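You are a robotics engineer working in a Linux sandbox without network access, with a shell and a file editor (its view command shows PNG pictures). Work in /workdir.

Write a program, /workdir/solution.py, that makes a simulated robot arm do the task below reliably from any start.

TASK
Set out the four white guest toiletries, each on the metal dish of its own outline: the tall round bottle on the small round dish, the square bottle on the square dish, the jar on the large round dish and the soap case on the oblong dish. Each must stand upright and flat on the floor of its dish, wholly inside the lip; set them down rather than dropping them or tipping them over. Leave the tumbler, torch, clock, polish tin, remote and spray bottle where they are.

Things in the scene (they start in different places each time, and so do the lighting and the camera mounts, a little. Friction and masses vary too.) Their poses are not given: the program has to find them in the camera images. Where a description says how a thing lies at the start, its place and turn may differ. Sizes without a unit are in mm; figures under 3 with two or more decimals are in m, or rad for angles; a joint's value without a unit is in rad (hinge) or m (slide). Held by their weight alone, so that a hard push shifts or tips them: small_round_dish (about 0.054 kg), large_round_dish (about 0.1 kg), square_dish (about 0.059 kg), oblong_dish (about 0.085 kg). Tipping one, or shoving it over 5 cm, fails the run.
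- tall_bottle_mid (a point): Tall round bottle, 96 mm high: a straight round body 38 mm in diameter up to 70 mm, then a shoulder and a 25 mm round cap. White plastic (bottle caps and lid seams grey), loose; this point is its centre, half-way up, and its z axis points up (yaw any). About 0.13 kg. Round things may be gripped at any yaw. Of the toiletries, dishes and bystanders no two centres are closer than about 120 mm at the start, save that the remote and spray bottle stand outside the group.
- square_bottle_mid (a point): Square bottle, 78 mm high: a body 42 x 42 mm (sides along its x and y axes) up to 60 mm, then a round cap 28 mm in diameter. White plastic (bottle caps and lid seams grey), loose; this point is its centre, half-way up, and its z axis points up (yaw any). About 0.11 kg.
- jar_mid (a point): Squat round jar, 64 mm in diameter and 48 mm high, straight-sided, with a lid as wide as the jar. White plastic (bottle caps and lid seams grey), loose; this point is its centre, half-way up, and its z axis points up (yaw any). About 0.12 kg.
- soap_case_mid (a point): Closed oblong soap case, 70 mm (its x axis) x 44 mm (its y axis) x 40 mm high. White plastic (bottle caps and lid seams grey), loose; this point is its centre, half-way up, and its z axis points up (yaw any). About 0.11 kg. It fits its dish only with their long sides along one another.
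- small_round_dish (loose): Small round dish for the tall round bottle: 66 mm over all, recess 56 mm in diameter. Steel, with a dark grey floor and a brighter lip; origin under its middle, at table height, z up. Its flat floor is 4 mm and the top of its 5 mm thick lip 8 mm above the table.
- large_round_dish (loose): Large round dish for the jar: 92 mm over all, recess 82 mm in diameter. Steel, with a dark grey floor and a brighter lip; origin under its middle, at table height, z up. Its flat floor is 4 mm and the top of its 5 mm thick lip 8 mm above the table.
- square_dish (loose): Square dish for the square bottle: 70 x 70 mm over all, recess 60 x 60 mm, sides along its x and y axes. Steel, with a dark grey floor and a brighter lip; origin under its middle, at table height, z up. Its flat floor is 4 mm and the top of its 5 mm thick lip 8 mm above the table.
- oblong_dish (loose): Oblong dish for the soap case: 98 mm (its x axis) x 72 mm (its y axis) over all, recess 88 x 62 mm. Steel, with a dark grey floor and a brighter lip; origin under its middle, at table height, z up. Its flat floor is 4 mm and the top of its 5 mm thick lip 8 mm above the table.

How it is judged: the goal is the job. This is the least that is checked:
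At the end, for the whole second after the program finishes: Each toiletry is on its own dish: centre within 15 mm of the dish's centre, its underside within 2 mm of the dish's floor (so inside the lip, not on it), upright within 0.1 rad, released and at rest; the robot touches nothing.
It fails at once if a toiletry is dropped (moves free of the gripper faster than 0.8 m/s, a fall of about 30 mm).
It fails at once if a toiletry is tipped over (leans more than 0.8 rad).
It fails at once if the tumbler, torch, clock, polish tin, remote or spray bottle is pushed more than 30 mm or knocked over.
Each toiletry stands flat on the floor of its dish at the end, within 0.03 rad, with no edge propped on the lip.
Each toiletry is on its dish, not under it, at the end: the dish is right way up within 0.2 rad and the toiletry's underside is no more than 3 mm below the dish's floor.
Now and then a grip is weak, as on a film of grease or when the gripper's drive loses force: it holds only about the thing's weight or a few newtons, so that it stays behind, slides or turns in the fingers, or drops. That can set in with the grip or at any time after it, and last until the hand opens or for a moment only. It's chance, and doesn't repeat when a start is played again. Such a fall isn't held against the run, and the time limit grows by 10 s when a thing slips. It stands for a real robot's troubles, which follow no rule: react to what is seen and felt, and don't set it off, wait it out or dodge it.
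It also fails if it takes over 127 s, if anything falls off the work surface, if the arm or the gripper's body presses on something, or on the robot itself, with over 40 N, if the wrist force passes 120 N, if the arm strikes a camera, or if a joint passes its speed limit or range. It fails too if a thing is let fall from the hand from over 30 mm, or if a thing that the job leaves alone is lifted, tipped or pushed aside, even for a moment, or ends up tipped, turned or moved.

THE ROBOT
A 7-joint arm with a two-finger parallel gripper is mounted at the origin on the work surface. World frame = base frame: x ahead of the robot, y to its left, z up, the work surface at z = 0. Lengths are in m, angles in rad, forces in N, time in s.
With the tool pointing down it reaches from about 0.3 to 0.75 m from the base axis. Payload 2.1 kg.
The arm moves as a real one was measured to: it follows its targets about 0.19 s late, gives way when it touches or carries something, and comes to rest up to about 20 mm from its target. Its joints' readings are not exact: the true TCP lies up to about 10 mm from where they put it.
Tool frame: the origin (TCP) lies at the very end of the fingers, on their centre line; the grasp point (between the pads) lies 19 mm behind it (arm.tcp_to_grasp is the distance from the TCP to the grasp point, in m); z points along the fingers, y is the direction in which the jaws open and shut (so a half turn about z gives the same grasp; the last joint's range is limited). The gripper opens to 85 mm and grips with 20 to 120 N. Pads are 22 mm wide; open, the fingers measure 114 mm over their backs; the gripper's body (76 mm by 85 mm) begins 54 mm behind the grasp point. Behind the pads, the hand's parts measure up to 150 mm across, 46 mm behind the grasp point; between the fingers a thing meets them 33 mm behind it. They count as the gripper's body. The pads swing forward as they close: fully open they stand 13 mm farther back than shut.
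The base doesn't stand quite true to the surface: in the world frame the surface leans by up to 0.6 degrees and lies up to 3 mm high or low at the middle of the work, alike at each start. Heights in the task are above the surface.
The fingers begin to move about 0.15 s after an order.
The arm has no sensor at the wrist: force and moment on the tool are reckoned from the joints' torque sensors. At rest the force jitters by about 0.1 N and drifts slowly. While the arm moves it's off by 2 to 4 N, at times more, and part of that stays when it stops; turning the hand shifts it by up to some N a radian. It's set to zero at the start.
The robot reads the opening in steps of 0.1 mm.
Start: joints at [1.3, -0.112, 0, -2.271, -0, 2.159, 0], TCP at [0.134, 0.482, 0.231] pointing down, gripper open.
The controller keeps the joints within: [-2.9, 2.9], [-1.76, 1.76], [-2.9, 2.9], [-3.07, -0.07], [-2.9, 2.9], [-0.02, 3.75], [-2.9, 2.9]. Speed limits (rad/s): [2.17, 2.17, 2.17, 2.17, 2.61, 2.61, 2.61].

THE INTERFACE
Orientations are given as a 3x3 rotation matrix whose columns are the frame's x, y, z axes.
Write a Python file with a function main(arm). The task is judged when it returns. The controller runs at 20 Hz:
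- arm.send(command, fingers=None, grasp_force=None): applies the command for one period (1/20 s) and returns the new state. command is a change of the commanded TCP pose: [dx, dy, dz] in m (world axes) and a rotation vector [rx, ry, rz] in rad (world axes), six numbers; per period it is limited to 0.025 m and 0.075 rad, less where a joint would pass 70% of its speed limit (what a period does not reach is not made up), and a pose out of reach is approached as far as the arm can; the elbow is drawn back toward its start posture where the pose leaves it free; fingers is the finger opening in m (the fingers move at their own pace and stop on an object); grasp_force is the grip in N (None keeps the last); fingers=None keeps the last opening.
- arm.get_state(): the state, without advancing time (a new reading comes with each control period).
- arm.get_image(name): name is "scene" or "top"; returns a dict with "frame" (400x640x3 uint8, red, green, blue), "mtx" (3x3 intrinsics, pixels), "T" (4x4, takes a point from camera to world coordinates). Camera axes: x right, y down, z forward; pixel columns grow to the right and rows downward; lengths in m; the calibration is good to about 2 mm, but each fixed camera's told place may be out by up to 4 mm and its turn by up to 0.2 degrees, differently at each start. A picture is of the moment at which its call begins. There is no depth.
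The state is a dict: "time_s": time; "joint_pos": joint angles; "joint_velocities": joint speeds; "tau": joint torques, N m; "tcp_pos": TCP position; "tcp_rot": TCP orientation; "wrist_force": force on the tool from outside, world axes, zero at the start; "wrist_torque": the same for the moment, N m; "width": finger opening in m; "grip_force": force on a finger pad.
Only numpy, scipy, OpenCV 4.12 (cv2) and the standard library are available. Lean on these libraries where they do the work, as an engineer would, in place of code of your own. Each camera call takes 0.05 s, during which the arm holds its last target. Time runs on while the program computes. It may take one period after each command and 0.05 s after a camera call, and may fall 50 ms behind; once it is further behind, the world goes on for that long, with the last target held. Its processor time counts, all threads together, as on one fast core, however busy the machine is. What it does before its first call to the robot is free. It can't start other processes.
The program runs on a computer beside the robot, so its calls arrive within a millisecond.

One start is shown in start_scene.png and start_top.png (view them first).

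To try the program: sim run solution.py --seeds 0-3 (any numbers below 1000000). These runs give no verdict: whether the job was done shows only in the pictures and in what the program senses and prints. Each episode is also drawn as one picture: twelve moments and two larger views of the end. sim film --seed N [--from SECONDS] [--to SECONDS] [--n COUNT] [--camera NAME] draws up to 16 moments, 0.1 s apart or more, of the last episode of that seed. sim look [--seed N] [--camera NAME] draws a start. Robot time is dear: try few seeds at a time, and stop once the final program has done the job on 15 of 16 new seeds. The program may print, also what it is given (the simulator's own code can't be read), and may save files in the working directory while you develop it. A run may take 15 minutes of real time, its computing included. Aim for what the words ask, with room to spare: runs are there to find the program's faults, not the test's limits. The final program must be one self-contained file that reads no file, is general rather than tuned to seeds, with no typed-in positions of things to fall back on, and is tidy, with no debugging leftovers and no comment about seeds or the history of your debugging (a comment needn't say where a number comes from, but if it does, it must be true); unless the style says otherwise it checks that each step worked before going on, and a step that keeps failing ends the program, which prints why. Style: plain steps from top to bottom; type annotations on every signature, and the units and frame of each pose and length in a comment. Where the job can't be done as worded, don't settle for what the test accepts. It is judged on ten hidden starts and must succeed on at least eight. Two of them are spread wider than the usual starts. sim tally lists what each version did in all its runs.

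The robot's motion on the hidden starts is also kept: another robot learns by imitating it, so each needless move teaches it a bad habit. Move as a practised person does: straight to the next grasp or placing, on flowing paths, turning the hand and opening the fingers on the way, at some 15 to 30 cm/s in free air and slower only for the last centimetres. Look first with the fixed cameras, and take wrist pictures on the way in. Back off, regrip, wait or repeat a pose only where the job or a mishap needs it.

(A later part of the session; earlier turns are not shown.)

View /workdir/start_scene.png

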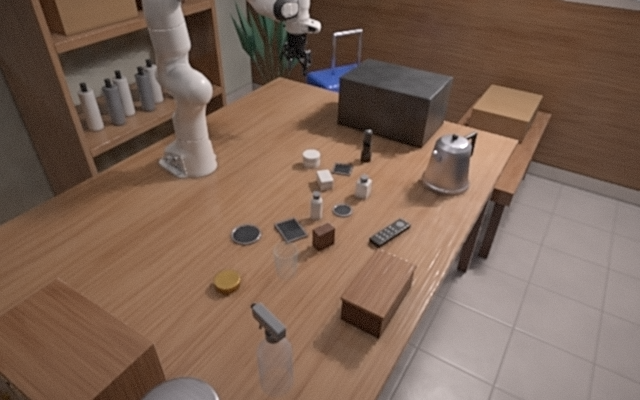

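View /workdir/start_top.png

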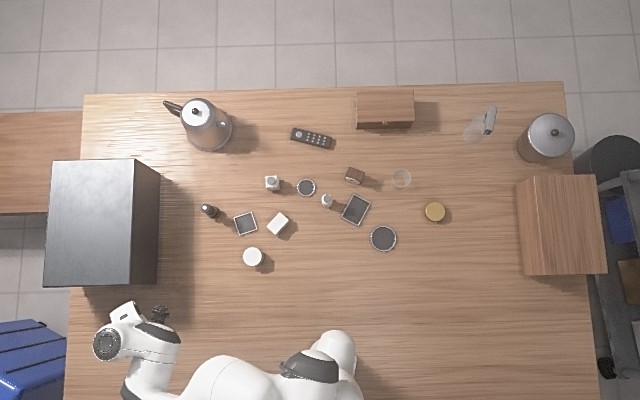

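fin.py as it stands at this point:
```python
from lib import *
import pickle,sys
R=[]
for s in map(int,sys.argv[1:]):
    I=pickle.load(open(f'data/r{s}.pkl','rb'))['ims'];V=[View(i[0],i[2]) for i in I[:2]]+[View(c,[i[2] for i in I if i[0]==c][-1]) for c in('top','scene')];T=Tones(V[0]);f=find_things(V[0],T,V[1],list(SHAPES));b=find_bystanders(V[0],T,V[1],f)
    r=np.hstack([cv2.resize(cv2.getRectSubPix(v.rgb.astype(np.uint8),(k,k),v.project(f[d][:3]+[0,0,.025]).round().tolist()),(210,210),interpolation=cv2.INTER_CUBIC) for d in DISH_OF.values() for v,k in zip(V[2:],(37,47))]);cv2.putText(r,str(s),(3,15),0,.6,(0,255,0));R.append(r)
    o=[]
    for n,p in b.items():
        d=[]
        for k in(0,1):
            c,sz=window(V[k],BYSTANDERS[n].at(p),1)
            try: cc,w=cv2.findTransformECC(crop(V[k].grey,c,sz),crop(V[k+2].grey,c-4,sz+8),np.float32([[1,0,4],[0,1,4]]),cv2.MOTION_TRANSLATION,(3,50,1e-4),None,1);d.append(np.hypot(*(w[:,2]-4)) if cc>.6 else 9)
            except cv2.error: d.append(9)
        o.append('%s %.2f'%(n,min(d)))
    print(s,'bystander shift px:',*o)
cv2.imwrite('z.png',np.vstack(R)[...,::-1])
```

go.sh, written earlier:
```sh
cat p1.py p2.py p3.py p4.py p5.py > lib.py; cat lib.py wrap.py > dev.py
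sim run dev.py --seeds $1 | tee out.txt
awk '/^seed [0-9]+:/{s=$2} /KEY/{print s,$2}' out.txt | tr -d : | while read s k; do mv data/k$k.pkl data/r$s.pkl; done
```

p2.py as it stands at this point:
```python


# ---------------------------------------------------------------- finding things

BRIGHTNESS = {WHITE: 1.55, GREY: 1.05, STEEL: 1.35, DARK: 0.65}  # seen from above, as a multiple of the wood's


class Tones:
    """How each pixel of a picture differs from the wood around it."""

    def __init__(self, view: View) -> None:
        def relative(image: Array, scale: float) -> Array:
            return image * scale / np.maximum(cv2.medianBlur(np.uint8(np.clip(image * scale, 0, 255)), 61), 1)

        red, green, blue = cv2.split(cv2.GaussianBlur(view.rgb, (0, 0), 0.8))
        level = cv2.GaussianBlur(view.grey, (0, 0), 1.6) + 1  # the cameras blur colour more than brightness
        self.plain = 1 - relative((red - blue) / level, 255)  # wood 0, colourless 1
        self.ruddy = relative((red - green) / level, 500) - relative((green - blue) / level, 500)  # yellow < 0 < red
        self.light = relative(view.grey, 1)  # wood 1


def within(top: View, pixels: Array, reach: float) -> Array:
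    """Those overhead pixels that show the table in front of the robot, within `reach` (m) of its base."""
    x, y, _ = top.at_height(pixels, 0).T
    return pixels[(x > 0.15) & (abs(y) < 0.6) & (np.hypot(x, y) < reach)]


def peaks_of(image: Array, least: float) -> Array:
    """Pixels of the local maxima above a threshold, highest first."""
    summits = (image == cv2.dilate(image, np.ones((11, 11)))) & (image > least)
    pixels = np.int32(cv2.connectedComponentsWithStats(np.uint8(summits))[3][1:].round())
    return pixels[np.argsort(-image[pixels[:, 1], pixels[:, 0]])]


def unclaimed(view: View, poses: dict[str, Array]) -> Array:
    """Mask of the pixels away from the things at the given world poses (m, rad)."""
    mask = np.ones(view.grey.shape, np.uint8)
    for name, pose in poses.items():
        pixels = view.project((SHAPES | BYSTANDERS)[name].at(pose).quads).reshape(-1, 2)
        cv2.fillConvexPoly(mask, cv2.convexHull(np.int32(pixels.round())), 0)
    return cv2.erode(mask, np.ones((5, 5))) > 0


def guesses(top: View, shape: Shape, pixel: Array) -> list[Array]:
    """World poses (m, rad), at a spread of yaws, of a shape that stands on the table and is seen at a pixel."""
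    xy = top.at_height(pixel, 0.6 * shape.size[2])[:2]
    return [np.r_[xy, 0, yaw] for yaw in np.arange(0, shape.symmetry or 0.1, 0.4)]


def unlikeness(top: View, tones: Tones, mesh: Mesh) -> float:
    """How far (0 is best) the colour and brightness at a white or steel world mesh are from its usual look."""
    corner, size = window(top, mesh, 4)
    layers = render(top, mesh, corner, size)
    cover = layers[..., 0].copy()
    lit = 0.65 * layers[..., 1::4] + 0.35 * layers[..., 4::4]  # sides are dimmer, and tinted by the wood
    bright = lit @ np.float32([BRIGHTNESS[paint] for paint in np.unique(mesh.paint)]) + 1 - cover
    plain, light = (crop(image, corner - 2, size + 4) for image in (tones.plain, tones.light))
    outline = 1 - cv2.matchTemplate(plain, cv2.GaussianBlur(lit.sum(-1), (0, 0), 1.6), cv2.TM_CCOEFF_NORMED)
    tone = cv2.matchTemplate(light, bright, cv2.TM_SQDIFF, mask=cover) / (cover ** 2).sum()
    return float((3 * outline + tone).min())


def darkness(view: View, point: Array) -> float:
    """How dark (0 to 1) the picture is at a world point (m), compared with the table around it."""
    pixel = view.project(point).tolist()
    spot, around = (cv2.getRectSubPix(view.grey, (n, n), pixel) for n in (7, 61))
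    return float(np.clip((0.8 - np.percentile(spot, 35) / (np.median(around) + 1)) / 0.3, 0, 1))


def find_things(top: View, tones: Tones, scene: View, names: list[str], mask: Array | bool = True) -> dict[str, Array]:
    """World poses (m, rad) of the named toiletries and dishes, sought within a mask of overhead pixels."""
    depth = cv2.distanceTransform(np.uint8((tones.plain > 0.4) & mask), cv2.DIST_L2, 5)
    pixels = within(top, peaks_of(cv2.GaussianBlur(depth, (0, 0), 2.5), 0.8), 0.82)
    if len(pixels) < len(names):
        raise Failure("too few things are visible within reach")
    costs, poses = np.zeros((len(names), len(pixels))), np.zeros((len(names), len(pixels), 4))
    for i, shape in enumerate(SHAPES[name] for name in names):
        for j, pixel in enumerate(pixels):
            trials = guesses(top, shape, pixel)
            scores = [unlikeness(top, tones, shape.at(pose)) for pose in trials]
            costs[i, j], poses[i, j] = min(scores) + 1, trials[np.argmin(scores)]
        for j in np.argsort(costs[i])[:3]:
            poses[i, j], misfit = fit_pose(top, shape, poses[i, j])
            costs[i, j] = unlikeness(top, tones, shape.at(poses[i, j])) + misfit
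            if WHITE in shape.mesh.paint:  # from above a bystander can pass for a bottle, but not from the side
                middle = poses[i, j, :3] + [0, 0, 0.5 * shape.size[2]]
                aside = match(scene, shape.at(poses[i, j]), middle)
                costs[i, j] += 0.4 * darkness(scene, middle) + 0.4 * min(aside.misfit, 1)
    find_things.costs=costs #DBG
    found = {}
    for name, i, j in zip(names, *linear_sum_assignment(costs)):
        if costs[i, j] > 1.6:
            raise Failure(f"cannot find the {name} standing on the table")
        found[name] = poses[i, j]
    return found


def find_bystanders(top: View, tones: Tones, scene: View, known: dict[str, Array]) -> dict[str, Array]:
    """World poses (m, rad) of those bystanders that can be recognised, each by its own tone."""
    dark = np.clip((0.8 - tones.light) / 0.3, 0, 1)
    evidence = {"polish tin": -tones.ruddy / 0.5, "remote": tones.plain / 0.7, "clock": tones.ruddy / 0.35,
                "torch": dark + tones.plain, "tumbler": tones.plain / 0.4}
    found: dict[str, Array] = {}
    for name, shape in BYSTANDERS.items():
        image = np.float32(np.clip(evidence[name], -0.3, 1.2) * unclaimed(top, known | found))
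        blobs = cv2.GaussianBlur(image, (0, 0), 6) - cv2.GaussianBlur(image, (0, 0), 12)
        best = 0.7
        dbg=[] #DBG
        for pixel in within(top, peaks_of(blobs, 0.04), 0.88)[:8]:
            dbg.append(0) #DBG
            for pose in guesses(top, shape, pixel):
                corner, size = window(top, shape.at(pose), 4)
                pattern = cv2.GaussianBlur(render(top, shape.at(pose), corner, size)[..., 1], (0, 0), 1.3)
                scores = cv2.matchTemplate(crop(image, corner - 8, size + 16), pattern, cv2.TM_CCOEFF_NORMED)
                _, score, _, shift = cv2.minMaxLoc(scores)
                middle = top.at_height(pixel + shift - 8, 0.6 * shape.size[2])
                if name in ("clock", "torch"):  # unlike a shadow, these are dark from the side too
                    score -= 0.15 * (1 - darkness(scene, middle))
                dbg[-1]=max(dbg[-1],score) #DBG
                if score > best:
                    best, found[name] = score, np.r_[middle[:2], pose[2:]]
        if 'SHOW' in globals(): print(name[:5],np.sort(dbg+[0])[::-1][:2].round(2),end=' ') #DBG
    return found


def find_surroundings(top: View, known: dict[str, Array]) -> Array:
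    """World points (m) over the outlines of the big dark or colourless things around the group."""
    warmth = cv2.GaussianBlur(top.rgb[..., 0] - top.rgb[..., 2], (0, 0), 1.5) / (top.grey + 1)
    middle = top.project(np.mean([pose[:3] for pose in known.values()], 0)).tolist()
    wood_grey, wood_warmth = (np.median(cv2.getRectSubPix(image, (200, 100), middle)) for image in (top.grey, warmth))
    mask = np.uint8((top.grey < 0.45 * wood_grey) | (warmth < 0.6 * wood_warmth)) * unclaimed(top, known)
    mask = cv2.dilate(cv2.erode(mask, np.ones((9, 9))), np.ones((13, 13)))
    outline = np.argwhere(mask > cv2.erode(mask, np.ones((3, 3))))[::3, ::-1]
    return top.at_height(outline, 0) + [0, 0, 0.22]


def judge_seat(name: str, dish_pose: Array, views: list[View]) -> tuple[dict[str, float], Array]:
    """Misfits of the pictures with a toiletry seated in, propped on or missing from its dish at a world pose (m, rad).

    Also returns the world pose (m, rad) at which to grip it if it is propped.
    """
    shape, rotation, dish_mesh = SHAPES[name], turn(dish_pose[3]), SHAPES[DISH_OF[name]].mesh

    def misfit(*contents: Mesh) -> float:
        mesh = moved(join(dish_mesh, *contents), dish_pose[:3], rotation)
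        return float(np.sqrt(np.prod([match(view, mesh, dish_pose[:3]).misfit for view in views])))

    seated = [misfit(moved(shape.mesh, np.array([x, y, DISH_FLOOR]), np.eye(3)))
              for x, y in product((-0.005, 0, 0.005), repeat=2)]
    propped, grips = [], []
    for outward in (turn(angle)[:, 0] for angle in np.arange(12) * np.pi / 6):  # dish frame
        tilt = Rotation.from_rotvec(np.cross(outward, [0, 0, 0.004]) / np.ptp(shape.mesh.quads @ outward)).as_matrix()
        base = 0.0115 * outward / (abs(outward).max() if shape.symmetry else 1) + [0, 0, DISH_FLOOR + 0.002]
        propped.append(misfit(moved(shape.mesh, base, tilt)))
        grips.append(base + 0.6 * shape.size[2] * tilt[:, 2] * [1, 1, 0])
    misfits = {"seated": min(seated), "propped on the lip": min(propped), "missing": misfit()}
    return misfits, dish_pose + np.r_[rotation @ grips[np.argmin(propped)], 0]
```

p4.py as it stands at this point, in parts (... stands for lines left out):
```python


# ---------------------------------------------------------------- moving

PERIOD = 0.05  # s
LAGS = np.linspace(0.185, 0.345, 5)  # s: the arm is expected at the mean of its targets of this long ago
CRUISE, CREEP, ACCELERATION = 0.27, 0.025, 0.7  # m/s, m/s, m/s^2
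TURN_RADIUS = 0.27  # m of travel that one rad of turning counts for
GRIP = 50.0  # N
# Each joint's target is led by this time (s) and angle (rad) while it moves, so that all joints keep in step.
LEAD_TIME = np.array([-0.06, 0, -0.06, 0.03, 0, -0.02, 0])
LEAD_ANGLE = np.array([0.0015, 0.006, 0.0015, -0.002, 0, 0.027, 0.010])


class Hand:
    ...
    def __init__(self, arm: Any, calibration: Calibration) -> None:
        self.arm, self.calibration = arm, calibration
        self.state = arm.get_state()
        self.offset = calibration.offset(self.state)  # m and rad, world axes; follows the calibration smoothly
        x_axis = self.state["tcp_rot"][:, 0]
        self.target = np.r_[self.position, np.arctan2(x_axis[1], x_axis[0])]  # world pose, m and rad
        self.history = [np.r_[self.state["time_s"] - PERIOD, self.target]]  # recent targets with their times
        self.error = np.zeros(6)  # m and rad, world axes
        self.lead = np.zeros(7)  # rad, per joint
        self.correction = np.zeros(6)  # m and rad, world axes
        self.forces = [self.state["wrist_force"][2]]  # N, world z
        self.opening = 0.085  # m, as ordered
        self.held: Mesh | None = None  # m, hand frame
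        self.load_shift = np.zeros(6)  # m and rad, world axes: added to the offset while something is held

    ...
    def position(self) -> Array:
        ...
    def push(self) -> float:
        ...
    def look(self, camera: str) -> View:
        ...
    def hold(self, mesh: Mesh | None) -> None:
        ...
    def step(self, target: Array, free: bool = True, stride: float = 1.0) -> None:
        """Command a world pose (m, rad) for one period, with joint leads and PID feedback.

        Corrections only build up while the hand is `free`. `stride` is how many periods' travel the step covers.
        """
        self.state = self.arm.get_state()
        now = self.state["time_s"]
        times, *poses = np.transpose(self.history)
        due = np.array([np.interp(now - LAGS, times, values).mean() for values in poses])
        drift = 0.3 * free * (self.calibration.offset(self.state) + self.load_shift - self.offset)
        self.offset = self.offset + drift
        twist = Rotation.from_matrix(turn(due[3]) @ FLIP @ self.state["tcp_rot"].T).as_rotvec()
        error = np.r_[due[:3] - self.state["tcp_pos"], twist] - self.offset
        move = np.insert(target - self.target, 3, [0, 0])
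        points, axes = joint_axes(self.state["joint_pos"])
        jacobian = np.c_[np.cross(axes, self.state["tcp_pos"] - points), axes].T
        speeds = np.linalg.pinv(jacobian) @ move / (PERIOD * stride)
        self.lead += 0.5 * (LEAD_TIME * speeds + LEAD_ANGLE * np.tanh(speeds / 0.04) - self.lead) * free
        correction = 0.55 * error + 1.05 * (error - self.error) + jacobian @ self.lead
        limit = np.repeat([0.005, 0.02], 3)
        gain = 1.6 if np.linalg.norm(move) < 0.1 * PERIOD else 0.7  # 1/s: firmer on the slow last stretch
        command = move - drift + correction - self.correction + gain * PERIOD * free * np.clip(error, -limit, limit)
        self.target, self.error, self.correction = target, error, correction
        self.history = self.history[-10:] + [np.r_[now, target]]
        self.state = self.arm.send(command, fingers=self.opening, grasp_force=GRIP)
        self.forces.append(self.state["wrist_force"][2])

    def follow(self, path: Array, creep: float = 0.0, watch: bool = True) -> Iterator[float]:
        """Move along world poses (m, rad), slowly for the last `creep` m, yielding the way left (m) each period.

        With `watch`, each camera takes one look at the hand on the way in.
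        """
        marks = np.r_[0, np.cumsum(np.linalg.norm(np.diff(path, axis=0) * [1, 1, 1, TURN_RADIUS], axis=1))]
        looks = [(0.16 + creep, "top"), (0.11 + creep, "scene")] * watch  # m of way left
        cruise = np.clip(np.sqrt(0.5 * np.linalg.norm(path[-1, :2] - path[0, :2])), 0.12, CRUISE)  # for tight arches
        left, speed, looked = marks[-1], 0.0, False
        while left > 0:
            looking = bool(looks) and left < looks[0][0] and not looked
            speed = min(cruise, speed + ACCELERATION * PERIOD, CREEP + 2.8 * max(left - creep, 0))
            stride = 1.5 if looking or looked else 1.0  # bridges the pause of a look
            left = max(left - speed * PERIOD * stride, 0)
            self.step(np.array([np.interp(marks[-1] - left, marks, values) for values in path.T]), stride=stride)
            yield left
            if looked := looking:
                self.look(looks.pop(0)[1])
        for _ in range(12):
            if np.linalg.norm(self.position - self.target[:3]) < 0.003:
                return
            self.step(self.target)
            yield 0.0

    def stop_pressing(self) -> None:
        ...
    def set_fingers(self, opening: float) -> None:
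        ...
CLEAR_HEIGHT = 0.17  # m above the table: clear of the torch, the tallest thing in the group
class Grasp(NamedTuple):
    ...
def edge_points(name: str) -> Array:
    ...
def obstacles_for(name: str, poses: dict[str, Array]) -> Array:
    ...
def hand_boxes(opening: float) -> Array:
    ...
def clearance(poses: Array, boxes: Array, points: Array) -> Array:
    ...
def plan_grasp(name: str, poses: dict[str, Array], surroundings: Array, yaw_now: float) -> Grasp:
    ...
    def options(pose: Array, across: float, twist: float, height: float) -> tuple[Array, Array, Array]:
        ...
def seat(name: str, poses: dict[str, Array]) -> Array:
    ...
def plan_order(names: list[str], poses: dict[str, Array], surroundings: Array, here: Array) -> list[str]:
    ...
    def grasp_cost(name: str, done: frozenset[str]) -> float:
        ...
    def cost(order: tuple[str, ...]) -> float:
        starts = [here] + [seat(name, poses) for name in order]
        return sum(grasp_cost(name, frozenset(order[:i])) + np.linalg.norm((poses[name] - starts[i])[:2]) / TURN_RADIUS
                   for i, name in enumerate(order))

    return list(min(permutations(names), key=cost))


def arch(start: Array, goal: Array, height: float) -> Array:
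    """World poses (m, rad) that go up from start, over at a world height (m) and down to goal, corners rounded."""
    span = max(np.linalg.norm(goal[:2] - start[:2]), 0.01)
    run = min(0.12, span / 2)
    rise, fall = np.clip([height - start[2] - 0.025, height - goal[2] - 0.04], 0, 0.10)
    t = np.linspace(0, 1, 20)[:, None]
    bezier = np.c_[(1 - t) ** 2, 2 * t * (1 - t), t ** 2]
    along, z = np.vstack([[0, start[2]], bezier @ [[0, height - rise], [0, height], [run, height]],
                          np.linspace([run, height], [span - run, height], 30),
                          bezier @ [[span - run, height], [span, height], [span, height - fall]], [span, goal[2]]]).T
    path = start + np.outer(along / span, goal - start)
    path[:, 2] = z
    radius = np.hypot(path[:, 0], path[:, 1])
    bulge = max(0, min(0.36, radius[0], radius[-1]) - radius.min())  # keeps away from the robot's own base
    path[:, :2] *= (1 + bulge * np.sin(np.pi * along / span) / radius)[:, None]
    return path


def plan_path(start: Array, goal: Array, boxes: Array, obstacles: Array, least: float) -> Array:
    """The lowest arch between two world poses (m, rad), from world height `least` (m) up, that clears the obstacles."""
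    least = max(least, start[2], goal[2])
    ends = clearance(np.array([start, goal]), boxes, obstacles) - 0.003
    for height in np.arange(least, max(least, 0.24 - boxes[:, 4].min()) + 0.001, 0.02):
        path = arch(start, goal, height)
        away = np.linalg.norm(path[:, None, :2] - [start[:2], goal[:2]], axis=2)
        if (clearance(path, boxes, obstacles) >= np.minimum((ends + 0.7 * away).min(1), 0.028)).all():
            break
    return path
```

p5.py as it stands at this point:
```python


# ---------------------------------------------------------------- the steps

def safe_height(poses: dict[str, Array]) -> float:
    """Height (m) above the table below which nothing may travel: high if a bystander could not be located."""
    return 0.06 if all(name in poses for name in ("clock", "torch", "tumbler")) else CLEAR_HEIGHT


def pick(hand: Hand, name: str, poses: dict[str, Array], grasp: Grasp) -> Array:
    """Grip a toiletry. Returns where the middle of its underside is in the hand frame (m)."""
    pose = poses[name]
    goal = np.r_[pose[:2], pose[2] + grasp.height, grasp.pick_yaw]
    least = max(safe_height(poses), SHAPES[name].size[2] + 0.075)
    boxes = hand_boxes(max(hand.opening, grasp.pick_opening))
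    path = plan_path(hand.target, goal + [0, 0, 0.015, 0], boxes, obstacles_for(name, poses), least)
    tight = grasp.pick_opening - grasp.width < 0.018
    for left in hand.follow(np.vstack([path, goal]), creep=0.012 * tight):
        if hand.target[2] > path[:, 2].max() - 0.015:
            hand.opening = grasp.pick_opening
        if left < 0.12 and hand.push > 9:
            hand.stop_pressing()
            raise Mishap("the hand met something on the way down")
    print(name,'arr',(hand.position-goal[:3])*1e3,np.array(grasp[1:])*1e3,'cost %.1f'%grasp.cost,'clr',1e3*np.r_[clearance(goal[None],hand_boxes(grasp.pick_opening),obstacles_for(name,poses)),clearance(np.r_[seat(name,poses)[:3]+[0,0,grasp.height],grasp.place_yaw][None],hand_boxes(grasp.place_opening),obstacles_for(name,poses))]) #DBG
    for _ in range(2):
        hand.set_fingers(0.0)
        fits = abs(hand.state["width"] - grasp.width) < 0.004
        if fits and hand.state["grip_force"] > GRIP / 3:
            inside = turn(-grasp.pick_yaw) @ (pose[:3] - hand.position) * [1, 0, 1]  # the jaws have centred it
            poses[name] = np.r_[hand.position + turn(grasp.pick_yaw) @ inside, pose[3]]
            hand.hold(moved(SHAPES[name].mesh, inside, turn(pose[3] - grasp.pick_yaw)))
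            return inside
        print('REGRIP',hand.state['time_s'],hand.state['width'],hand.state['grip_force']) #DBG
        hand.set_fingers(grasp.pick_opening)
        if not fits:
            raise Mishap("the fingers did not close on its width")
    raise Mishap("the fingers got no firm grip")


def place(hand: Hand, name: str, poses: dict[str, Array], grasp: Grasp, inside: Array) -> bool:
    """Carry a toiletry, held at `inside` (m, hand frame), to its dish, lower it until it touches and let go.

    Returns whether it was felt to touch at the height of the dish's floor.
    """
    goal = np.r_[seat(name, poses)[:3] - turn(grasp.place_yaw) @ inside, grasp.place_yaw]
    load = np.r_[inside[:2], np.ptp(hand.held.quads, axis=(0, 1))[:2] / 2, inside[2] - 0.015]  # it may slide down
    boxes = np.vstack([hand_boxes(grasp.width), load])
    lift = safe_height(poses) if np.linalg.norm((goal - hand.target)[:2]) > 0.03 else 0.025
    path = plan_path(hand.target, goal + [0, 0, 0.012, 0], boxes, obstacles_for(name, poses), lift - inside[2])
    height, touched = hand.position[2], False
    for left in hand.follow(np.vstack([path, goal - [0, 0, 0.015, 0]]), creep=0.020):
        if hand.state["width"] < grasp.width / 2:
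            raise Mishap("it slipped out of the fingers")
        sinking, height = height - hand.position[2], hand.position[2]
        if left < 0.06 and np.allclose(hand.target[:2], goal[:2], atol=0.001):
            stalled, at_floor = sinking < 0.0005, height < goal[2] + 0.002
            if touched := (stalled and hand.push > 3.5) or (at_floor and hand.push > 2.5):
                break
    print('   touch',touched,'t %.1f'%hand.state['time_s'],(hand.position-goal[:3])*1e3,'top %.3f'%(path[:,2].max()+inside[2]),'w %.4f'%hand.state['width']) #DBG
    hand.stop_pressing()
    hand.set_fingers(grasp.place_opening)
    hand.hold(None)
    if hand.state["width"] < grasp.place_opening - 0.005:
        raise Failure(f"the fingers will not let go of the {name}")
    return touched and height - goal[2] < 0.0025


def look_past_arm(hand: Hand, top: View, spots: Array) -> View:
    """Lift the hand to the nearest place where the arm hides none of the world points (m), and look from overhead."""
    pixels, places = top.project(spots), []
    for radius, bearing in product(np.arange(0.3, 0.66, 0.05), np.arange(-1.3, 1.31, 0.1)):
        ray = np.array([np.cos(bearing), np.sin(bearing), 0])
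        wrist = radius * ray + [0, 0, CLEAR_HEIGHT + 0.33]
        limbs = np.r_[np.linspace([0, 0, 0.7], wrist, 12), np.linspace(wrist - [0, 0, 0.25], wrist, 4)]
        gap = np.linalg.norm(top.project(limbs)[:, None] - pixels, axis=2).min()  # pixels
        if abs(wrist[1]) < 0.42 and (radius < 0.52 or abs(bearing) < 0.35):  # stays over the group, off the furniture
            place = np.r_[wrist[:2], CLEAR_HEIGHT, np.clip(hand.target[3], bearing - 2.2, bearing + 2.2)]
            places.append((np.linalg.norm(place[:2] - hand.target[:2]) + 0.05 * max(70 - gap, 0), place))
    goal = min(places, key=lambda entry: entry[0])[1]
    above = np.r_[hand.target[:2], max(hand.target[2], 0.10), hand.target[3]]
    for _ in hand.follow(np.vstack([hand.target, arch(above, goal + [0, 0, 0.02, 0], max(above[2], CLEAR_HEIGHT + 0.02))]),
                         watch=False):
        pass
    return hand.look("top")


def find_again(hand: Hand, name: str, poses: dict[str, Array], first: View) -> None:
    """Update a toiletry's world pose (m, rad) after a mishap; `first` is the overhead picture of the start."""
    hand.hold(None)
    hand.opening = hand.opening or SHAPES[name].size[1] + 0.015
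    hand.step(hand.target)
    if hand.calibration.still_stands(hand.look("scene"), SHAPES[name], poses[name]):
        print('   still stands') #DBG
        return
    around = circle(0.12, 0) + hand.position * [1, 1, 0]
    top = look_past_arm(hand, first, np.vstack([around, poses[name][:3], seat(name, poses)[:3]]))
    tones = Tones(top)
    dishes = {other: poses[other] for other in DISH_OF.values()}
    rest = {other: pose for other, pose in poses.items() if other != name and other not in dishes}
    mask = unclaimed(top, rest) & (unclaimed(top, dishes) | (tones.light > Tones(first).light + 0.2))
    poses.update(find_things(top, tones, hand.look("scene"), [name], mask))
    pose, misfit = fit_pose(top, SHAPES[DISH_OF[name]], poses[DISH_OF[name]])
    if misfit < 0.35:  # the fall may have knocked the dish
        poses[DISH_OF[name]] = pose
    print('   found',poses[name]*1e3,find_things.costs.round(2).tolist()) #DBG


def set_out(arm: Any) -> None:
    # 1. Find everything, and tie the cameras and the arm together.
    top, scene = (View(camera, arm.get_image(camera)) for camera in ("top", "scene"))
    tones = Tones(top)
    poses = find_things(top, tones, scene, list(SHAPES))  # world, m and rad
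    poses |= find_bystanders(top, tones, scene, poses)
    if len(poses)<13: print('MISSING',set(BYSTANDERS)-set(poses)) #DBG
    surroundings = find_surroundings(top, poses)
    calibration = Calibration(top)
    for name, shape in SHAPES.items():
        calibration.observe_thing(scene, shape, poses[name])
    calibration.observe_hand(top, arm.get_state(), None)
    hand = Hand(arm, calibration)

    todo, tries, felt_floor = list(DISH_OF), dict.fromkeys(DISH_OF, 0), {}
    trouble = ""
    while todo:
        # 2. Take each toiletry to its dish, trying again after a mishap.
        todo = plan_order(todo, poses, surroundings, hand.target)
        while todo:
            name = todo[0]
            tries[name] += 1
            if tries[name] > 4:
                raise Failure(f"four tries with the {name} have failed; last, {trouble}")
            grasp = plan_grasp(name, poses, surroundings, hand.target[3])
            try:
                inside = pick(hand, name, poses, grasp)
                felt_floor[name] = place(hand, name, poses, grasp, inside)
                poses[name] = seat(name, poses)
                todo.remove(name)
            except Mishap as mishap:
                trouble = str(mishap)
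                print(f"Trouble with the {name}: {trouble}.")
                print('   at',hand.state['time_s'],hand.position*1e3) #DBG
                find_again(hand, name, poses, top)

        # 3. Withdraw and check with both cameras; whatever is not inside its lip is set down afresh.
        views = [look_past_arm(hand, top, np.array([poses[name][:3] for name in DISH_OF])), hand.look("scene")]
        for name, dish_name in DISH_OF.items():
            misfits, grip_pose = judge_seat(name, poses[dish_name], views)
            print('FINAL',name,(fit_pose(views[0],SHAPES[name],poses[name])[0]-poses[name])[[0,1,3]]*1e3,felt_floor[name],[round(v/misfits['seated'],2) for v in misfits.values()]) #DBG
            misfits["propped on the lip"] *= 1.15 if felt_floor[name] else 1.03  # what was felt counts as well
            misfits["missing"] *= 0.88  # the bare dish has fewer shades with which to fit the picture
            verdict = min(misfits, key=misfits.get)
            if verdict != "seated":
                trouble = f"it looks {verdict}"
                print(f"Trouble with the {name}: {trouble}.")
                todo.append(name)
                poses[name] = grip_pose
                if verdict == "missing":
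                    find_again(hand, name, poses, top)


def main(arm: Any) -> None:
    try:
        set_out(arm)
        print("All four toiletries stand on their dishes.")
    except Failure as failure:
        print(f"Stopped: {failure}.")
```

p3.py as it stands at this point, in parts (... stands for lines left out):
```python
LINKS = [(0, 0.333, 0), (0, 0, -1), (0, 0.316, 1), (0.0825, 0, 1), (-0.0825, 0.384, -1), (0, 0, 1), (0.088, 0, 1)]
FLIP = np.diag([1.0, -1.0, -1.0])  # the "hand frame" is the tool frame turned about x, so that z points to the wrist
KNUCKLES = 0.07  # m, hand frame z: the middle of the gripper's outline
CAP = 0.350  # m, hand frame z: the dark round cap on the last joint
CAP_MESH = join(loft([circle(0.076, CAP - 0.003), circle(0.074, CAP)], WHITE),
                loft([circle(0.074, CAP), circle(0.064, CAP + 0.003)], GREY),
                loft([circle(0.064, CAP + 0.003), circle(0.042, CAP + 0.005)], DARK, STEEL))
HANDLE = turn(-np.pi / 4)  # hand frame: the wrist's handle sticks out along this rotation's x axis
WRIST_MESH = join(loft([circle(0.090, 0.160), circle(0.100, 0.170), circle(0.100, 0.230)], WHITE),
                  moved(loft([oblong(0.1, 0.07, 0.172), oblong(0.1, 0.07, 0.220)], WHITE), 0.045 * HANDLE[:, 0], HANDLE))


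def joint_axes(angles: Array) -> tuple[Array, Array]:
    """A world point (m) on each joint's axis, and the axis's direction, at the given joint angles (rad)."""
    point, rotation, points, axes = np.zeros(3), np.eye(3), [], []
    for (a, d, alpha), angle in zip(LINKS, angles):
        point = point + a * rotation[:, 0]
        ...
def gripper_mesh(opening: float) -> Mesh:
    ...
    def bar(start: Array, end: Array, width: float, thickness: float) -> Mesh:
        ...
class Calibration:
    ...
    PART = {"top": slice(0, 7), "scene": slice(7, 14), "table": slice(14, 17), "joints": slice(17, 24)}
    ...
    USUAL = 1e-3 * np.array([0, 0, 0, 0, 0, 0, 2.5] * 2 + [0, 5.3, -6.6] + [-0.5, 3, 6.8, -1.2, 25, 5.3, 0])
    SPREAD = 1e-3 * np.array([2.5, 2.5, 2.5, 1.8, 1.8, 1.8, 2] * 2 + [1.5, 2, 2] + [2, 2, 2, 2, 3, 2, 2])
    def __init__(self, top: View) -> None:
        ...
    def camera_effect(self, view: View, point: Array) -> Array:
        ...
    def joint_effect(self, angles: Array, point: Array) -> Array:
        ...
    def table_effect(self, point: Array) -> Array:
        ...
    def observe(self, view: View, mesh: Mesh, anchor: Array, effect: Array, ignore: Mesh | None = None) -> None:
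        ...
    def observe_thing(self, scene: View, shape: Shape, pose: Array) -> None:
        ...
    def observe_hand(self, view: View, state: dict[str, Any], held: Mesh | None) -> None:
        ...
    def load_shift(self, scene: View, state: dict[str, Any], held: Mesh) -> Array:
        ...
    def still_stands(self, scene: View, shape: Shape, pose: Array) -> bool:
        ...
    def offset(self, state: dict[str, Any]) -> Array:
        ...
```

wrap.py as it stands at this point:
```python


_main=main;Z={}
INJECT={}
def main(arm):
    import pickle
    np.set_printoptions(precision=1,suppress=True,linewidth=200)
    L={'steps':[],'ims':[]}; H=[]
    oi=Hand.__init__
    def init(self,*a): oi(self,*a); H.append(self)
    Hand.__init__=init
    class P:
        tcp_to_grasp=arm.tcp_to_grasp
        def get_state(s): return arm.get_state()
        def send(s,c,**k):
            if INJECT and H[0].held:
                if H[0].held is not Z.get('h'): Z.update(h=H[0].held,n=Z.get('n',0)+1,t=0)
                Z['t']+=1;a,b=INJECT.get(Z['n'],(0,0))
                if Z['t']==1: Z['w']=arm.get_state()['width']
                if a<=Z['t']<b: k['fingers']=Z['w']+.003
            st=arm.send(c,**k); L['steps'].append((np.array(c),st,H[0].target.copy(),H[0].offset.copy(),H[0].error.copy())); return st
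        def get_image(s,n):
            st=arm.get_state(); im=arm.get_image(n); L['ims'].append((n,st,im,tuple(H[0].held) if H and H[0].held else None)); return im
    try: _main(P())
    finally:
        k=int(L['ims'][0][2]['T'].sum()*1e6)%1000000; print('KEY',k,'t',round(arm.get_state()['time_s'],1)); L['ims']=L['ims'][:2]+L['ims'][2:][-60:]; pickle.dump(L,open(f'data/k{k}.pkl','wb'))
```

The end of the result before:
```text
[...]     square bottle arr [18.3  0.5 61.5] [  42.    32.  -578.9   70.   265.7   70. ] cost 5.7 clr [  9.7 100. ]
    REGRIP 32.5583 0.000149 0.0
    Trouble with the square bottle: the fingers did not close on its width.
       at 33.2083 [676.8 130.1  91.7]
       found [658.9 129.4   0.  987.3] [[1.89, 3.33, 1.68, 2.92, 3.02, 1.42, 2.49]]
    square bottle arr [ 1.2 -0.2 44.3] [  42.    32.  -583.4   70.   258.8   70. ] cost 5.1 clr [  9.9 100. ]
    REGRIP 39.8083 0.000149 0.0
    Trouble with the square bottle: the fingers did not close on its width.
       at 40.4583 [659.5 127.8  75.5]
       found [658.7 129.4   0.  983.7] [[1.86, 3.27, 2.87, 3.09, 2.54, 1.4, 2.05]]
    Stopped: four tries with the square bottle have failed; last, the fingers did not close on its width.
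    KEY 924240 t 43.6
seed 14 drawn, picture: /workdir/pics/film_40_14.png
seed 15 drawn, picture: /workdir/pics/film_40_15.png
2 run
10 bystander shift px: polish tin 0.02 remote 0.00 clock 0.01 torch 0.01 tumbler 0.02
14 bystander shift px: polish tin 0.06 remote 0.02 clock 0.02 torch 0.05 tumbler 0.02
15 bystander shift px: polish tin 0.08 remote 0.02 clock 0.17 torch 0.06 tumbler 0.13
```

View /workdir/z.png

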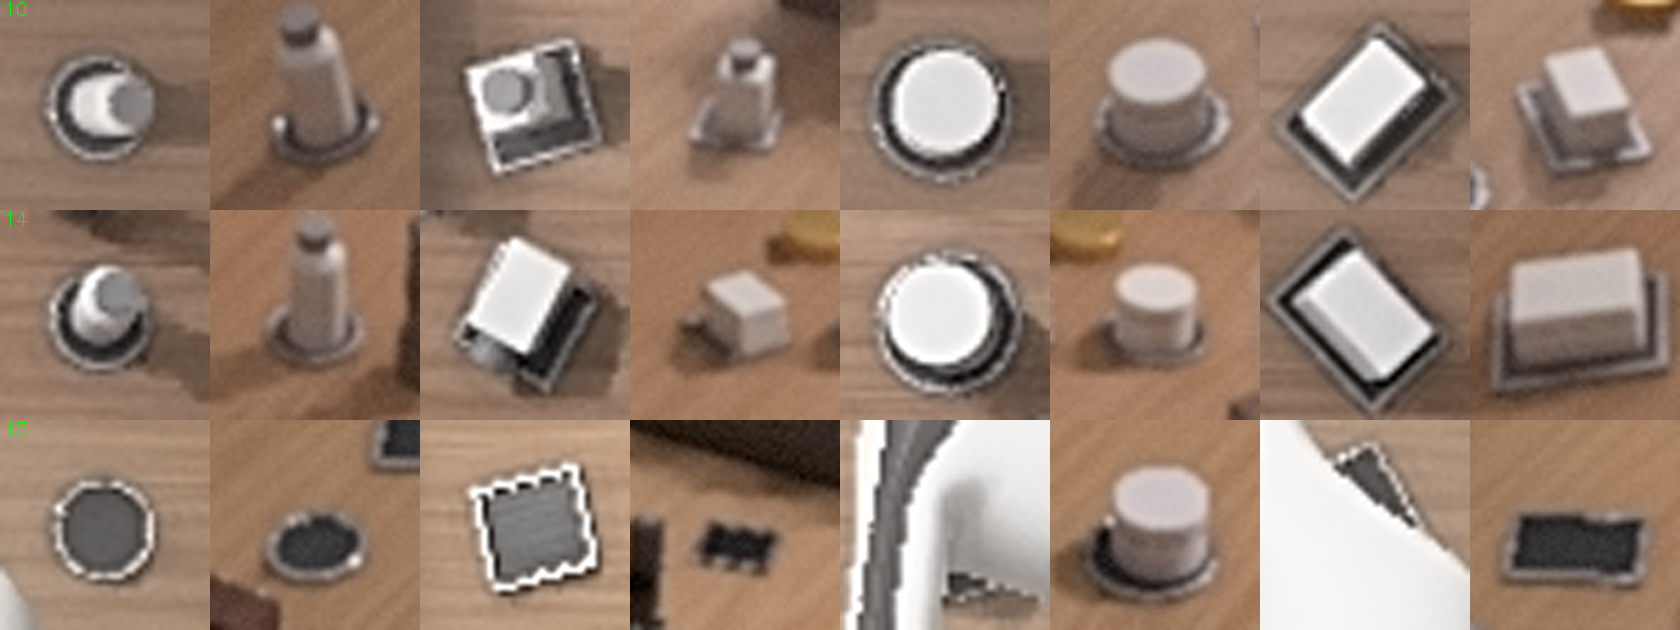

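```bash
cd /workdir; python3 - <<'E'
def rep(s,a,b):
    assert a in s,a
    return s.replace(a,b)
s=open('p2.py').read()
s=rep(s,'''names: list[str], mask: Array | bool = True) -> dict[str, Array]:
    """World poses (m, rad) of the named toiletries and dishes, sought within a mask of overhead pixels."""''','''names: list[str],
                mask: Array | bool = True, worst: float = 1.6) -> dict[str, Array]:
    """World poses (m, rad) of the named toiletries and dishes, sought upright within a mask of overhead pixels.

    A thing whose best mismatch is above `worst` is left out.
    """''')
s=rep(s,'''    if len(pixels) < len(names):
        raise Failure("too few things are visible within reach")
''','')
a=s.index("    found = {}\n");b=s.index("\n\ndef find_bystanders")
s=s[:a]+"    return {names[i]: poses[i, j] for i, j in zip(*linear_sum_assignment(costs)) if costs[i, j] < worst}\n"+s[b:]
s=rep(s,"& (np.hypot(x, y) < reach)","& (np.hypot(x, y) > 0.27) & (np.hypot(x, y) < reach)")
open('p2.py','w').write(s)
s=open('p4.py').read()
s=rep(s,"        self.lead = np.zeros(7)  # rad, per joint\n","        self.lead = np.zeros(7)  # rad, per joint\n        self.joint_speed = 0.0  # rad/s, the highest that the last step asked for\n")
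s=rep(s,"        self.lead += 0.5","        self.joint_speed = abs(speeds).max()\n        self.lead += 0.5")
s=rep(s,'''        command = move - drift + correction - self.correction + gain * PERIOD * free * np.clip(error, -limit, limit)
''','''        lost = error - np.clip(error, -3 * limit, 3 * limit)  # so large an error means that a command was cut short
        command = move - drift + correction - self.correction
        command += (gain * np.clip(error, -limit, limit) + 1.5 * lost) * PERIOD * free
''')
s=rep(s,"            speed = min(cruise, speed + ACCELERATION * PERIOD, CREEP","            speed = (speed + ACCELERATION * PERIOD) / max(1, self.joint_speed / JOINT_SPEED)\n            speed = min(speed, cruise, CREEP")
s=rep(s,"TURN_RADIUS = ","JOINT_SPEED = 1.0  # rad/s above which the hand slows down\nTURN_RADIUS = ")
s=rep(s,'''height: float) -> Array:
    """World poses (m, rad) that go up from start, over at a world height (m) and down to goal, corners rounded."""''','''height: float, corner: float = 0.10) -> Array:
    """World poses (m, rad) up from start, over at a world height (m) and down to goal, with rounded corners (m)."""''')
s=rep(s,"min(0.12, span / 2)","min(1.2 * corner, span / 2)");s=rep(s,"0.04], 0, 0.10)","0.04], 0, corner)")
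s=rep(s,'''    for height in np.arange(least, max(least, 0.24 - boxes[:, 4].min()) + 0.001, 0.02):
        path = arch(start, goal, height)''','''    most = max(least, CLEAR_HEIGHT + 0.04 - boxes[:, 4].min())
    for height, corner in product(np.arange(least, most + 0.001, 0.02), (0.10, 0.06)):
        path = arch(start, goal, height, corner)''')
open('p4.py','w').write(s)
s=open('p5.py').read()
s=rep(s,"    for _ in range(2):\n",'''    if np.linalg.norm(hand.position - goal[:3]) > 0.009:
        raise Mishap("the hand did not reach it")
    for _ in range(2):
''')
a=s.index("    around = circle");b=s.index("    pose, misfit = fit_pose(top, SHAPES[DISH_OF")
s=s[:a]+'''    dishes = {other: poses[other] for other in DISH_OF.values()}
    rest = {other: pose for other, pose in poses.items() if other != name and other not in dishes}
    nearby = np.vstack([circle(0.16, 0) + hand.position * [1, 1, 0], poses[name][:3]])  # world, m
    everywhere = np.array([[x, y, 0] for x in (0.36, 0.5, 0.65) for y in np.linspace(-0.4, 0.4, 7)])  # world, m
    for spots in (nearby, np.vstack([nearby, everywhere])):
        top = look_past_arm(hand, first, spots)
        tones = Tones(top)
        mask = unclaimed(top, rest) & (unclaimed(top, dishes) | (tones.light > Tones(first).light + 0.2))
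        if found := find_things(top, tones, hand.look("scene"), [name], mask, worst=1.1):
            poses.update(found)
            break
    else:
        raise Failure(f"the {name} is nowhere to be seen upright; it may have fallen over")
'''+s[b:]
s=rep(s,"    poses |= find_by",'''    if missing := [name for name in SHAPES if name not in poses]:
        raise Failure(f"cannot find the {', '.join(missing)}")
    poses |= find_by''')
s=rep(s,'''    goal = min(places, key=lambda entry: entry[0])[1]
    above = np.r_[hand.target[:2], max(hand.target[2], 0.10), hand.target[3]]
    for _ in hand.follow(np.vstack([hand.target, arch(above, goal + [0, 0, 0.02, 0], max(above[2], CLEAR_HEIGHT + 0.02))]),
                         watch=False):
''','''    goal = min(places, key=lambda entry: entry[0])[1]
    for _ in hand.follow(arch(hand.target, goal, max(hand.target[2], goal[2]), corner=0.06), watch=False):
''')
s=rep(s,"place = np.r_[wrist[:2], CLEAR_HEIGHT,","place = np.r_[wrist[:2], CLEAR_HEIGHT + 0.02,")
open('p5.py','w').write(s)
s=open('p3.py').read()
s=rep(s,"WHITE), 0.045 * HANDLE","WHITE),\n                        0.045 * HANDLE");open('p3.py','w').write(s)
s=open('wrap.py').read()
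s+='''
_js=judge_seat
def judge_seat(n,d,V):
    m,p=_js(n,d,V);q=d+[0,0,.004,0];print('FINAL',n,(fit_pose(V[0],SHAPES[n],q)[0]-q)[[0,1,3]]*1e3,[round(v/m['seated'],2) for v in m.values()][1:]);return m,p
_pl=place
def place(h,n,P,g,i):
    if len(P)<13: print('MISSING',set(BYSTANDERS)-set(P))
    ob=obstacles_for(n,P);c=[clearance(np.r_[p[:3]+[0,0,g.height],y][None],hand_boxes(o),ob)[0]*1e3 for p,y,o in((P[n],g.pick_yaw,g.pick_opening),(seat(n,P),g.place_yaw,g.place_opening))]
    sp=h.stop_pressing;h.stop_pressing=lambda:(print(n,'w%.0f'%(g.width*1e3),'clr',np.array(c),'touch',(h.position+turn(g.place_yaw)@i-seat(n,P)[:3])*1e3,'load',h.load_shift[:2]*1e3,end=' '),sp())
    try: r=_pl(h,n,P,g,i)
    finally: del h.stop_pressing
    print(r);return r
'''
s=s.replace("    finally:\n        k=","    finally:\n        print('weak',[(round(s[1]['time_s'],2),round(s[1]['grip_force'])) for a,s in zip(L['steps'],L['steps'][1:]) if s[5] and a[5] and s[1]['grip_force']<35][:12])\n        k=").replace("H[0].error.copy()))","H[0].error.copy(),bool(H[0].held) and H[0].opening==0))")
open('wrap.py','w').write(s)
E
sed -i '1s/.*/cat p1.py p2.py p3.py p4.py p5.py | grep -v "#DBG" > solution.py; cp solution.py lib.py; cat solution.py wrap.py > dev.py/' go.sh; bash go.sh 100-104 | grep -v drawn; python3 fin.py 100 101 102 103 104
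```

View /workdir/z.png

```text
seed 100: ran (35.28 s, 1.48 s of it while the program computed)
  peaks (forces smoothed over 0.04 s; joint_speed as a share of its limit): {'wrist_N': 10.26, 'joint_speed': 0.42}
  printed:
    jar w64 clr [31.4 48.3] touch [-1.   0.5 -2.3] load [-0.4  1.4] True
    tall bottle w38 clr [24.6 36.6] touch [2.5 0.6 1.4] load [-0.4 -0.6] True
    soap case w44 clr [63.5 37.2] touch [ 0.2  0.5 -1.9] load [-0.5  1.7] True
    square bottle w42 clr [45.2 81.7] touch [-0.3  0.7 -0.2] load [2.5 0.1] True
    FINAL tall bottle [-5.5  0.   0. ] [1.09, 1.46]
    FINAL square bottle [  5.5  -3.3 -67.8] [1.01, 1.69]
    FINAL jar [0.3 0.3 0. ] [1.07, 2.27]
    FINAL soap case [ 1.5 -1.3 12.3] [1.26, 3.46]
    All four toiletries stand on their dishes.
    weak []
    KEY 904812 t 34.0
seed 101: ran (34.03 s, 1.48 s of it while the program computed)
  peaks (forces smoothed over 0.04 s; joint_speed as a share of its limit): {'wrist_N': 8.95, 'joint_speed': 0.44}
  printed:
    square bottle w42 clr [37.  40.7] touch [-0.9  1.1  0.7] load [0.5 1.1] True
    jar w64 clr [43.3 64.2] touch [-0.3  0.4 -1.2] load [2.2 2.4] True
    tall bottle w38 clr [20.6 38.7] touch [ 0.9 -0.4  0.3] load [2.2 2. ] True
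    soap case w44 clr [ 35.7 100. ] touch [ 0.9 -1.5 -0.6] load [2.2 0.8] True
    FINAL tall bottle [-0.7 -2.4  0. ] [1.2, 2.11]
    FINAL square bottle [ -2.2  -0.7 -10.1] [1.13, 2.04]
    FINAL jar [-2.3 -1.9  0. ] [1.09, 1.96]
    FINAL soap case [  1.7  -5.4 -27.6] [0.97, 1.98]
    All four toiletries stand on their dishes.
    weak [(12.45, 27), (12.5, 21), (12.55, 20), (12.6, 20), (12.65, 20), (12.7, 20), (12.75, 20), (12.8, 20), (12.85, 20), (12.9, 20), (12.95, 20), (13.0, 20)]
    KEY 890973 t 32.7
seed 102: ran (40.7 s, 1.35 s of it while the program computed)
  peaks (forces smoothed over 0.04 s; joint_speed as a share of its limit): {'wrist_N': 9.03, 'joint_speed': 0.46}
  printed:
    tall bottle w38 clr [35.1 49.1] touch [-0.5  0.  -0.2] load [2.  2.7] True
    jar w64 clr [39.6 73.5] touch [ 0.2  0.4 -1.9] load [-2.6 -1.1] True
    Trouble with the soap case: it slipped out of the fingers.
    soap case w44 clr [28.6 30.6] touch [-1.6  0.7 -0.8] load [-0.1  0.1] True
    square bottle w42 clr [21.8 39.7] touch [ 1.6 -0.6 -0.5] load [-2.1 -0.7] True
    FINAL tall bottle [ 0.8 -4.3  0. ] [1.41, 2.28]
    FINAL square bottle [-4.9  1.2 28.3] [0.94, 1.72]
    FINAL jar [2.2 1.4 0. ] [1.05, 1.91]
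    FINAL soap case [-2.6  0.3 21.7] [1.03, 2.76]
    All four toiletries stand on their dishes.
    weak [(19.94, 10), (19.99, 4), (20.04, 3), (20.09, 3), (20.14, 2), (20.19, 2), (20.24, 1), (20.29, 0), (20.34, 0), (20.39, 0), (20.44, 0)]
    KEY 910085 t 39.4
seed 103: ran (34.84 s, 1.49 s of it while the program computed)
  peaks (forces smoothed over 0.04 s; joint_speed as a share of its limit): {'wrist_N': 10.64, 'joint_speed': 0.45}
  printed:
    tall bottle w38 clr [21.8 48.3] touch [-0.7  1.8 -1.5] load [1.2 2.3] True
    jar w64 clr [38.6 32.8] touch [0.8 1.3 1.7] load [1.8 1.2] True
    soap case w70 clr [13.  34.9] touch [ 0.5  0.2 -1.5] load [-0.5  0.4] True
    Trouble with the square bottle: it slipped out of the fingers.
    square bottle w42 clr [55.9 40. ] touch [-0.5 -0.8 -1.6] load [-0.1  1.2] True
    FINAL tall bottle [ 5.3 -0.1  0. ] [1.05, 2.63]
    FINAL square bottle [ -3.5  -4.4 -31.8] [1.07, 1.56]
    FINAL jar [-1.2  0.4  0. ] [1.22, 4.92]
    FINAL soap case [-1.1  0.1  8.4] [1.18, 2.91]
    All four toiletries stand on their dishes.
    weak [(10.61, 32), (10.66, 26), (10.71, 25), (10.76, 25), (10.81, 25), (10.86, 25), (10.91, 25), (10.96, 25), (11.01, 25), (11.06, 25), (11.11, 25), (11.16, 25)]
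    KEY 898102 t 33.5
seed 104: ran (38.18 s, 1.32 s of it while the program computed)
  peaks (forces smoothed over 0.04 s; joint_speed as a share of its limit): {'wrist_N': 7.93, 'joint_speed': 0.35}
  printed:
    tall bottle w38 clr [31.  31.4] touch [ 1.  -1.3  2.5] load [0.6 1.2] True
    square bottle w42 clr [29.9 30. ] touch [ 2.3 -0.1 -0.4] load [0.9 0.7] True
    jar w64 clr [44.  61.1] touch [-0.5 -0.  -0.9] load [2.  0.8] True
    soap case w44 clr [100.   32.1] touch [ 0.5  0.1 -0.3] load [4.  3.5] True
    FINAL tall bottle [-4.8  3.7  0. ] [1.05, 2.32]
    FINAL square bottle [ 0.7  0.3 -3.2] [0.99, 1.7]
    FINAL jar [-0.6 -0.1  0. ] [1.06, 1.84]
    FINAL soap case [ 3.3  1.6 -8.2] [0.93, 1.29]
    All four toiletries stand on their dishes.
    weak []
    KEY 913977 t 36.9
5 run
100 bystander shift px: polish tin 0.12 remote 0.06 clock 0.33 torch 0.13 tumbler 0.67
101 bystander shift px: polish tin 0.01 remote 0.00 clock 0.01 torch 0.01 tumbler 0.10
102 bystander shift px: polish tin 0.02 remote 0.02 clock 0.00 torch 0.01 tumbler 0.05
103 bystander shift px: polish tin 0.15 remote 0.02 clock 0.13 torch 0.13 tumbler 1.33
104 bystander shift px: polish tin 0.02 remote 0.01 clock 0.02 torch 0.05 tumbler 0.38
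```

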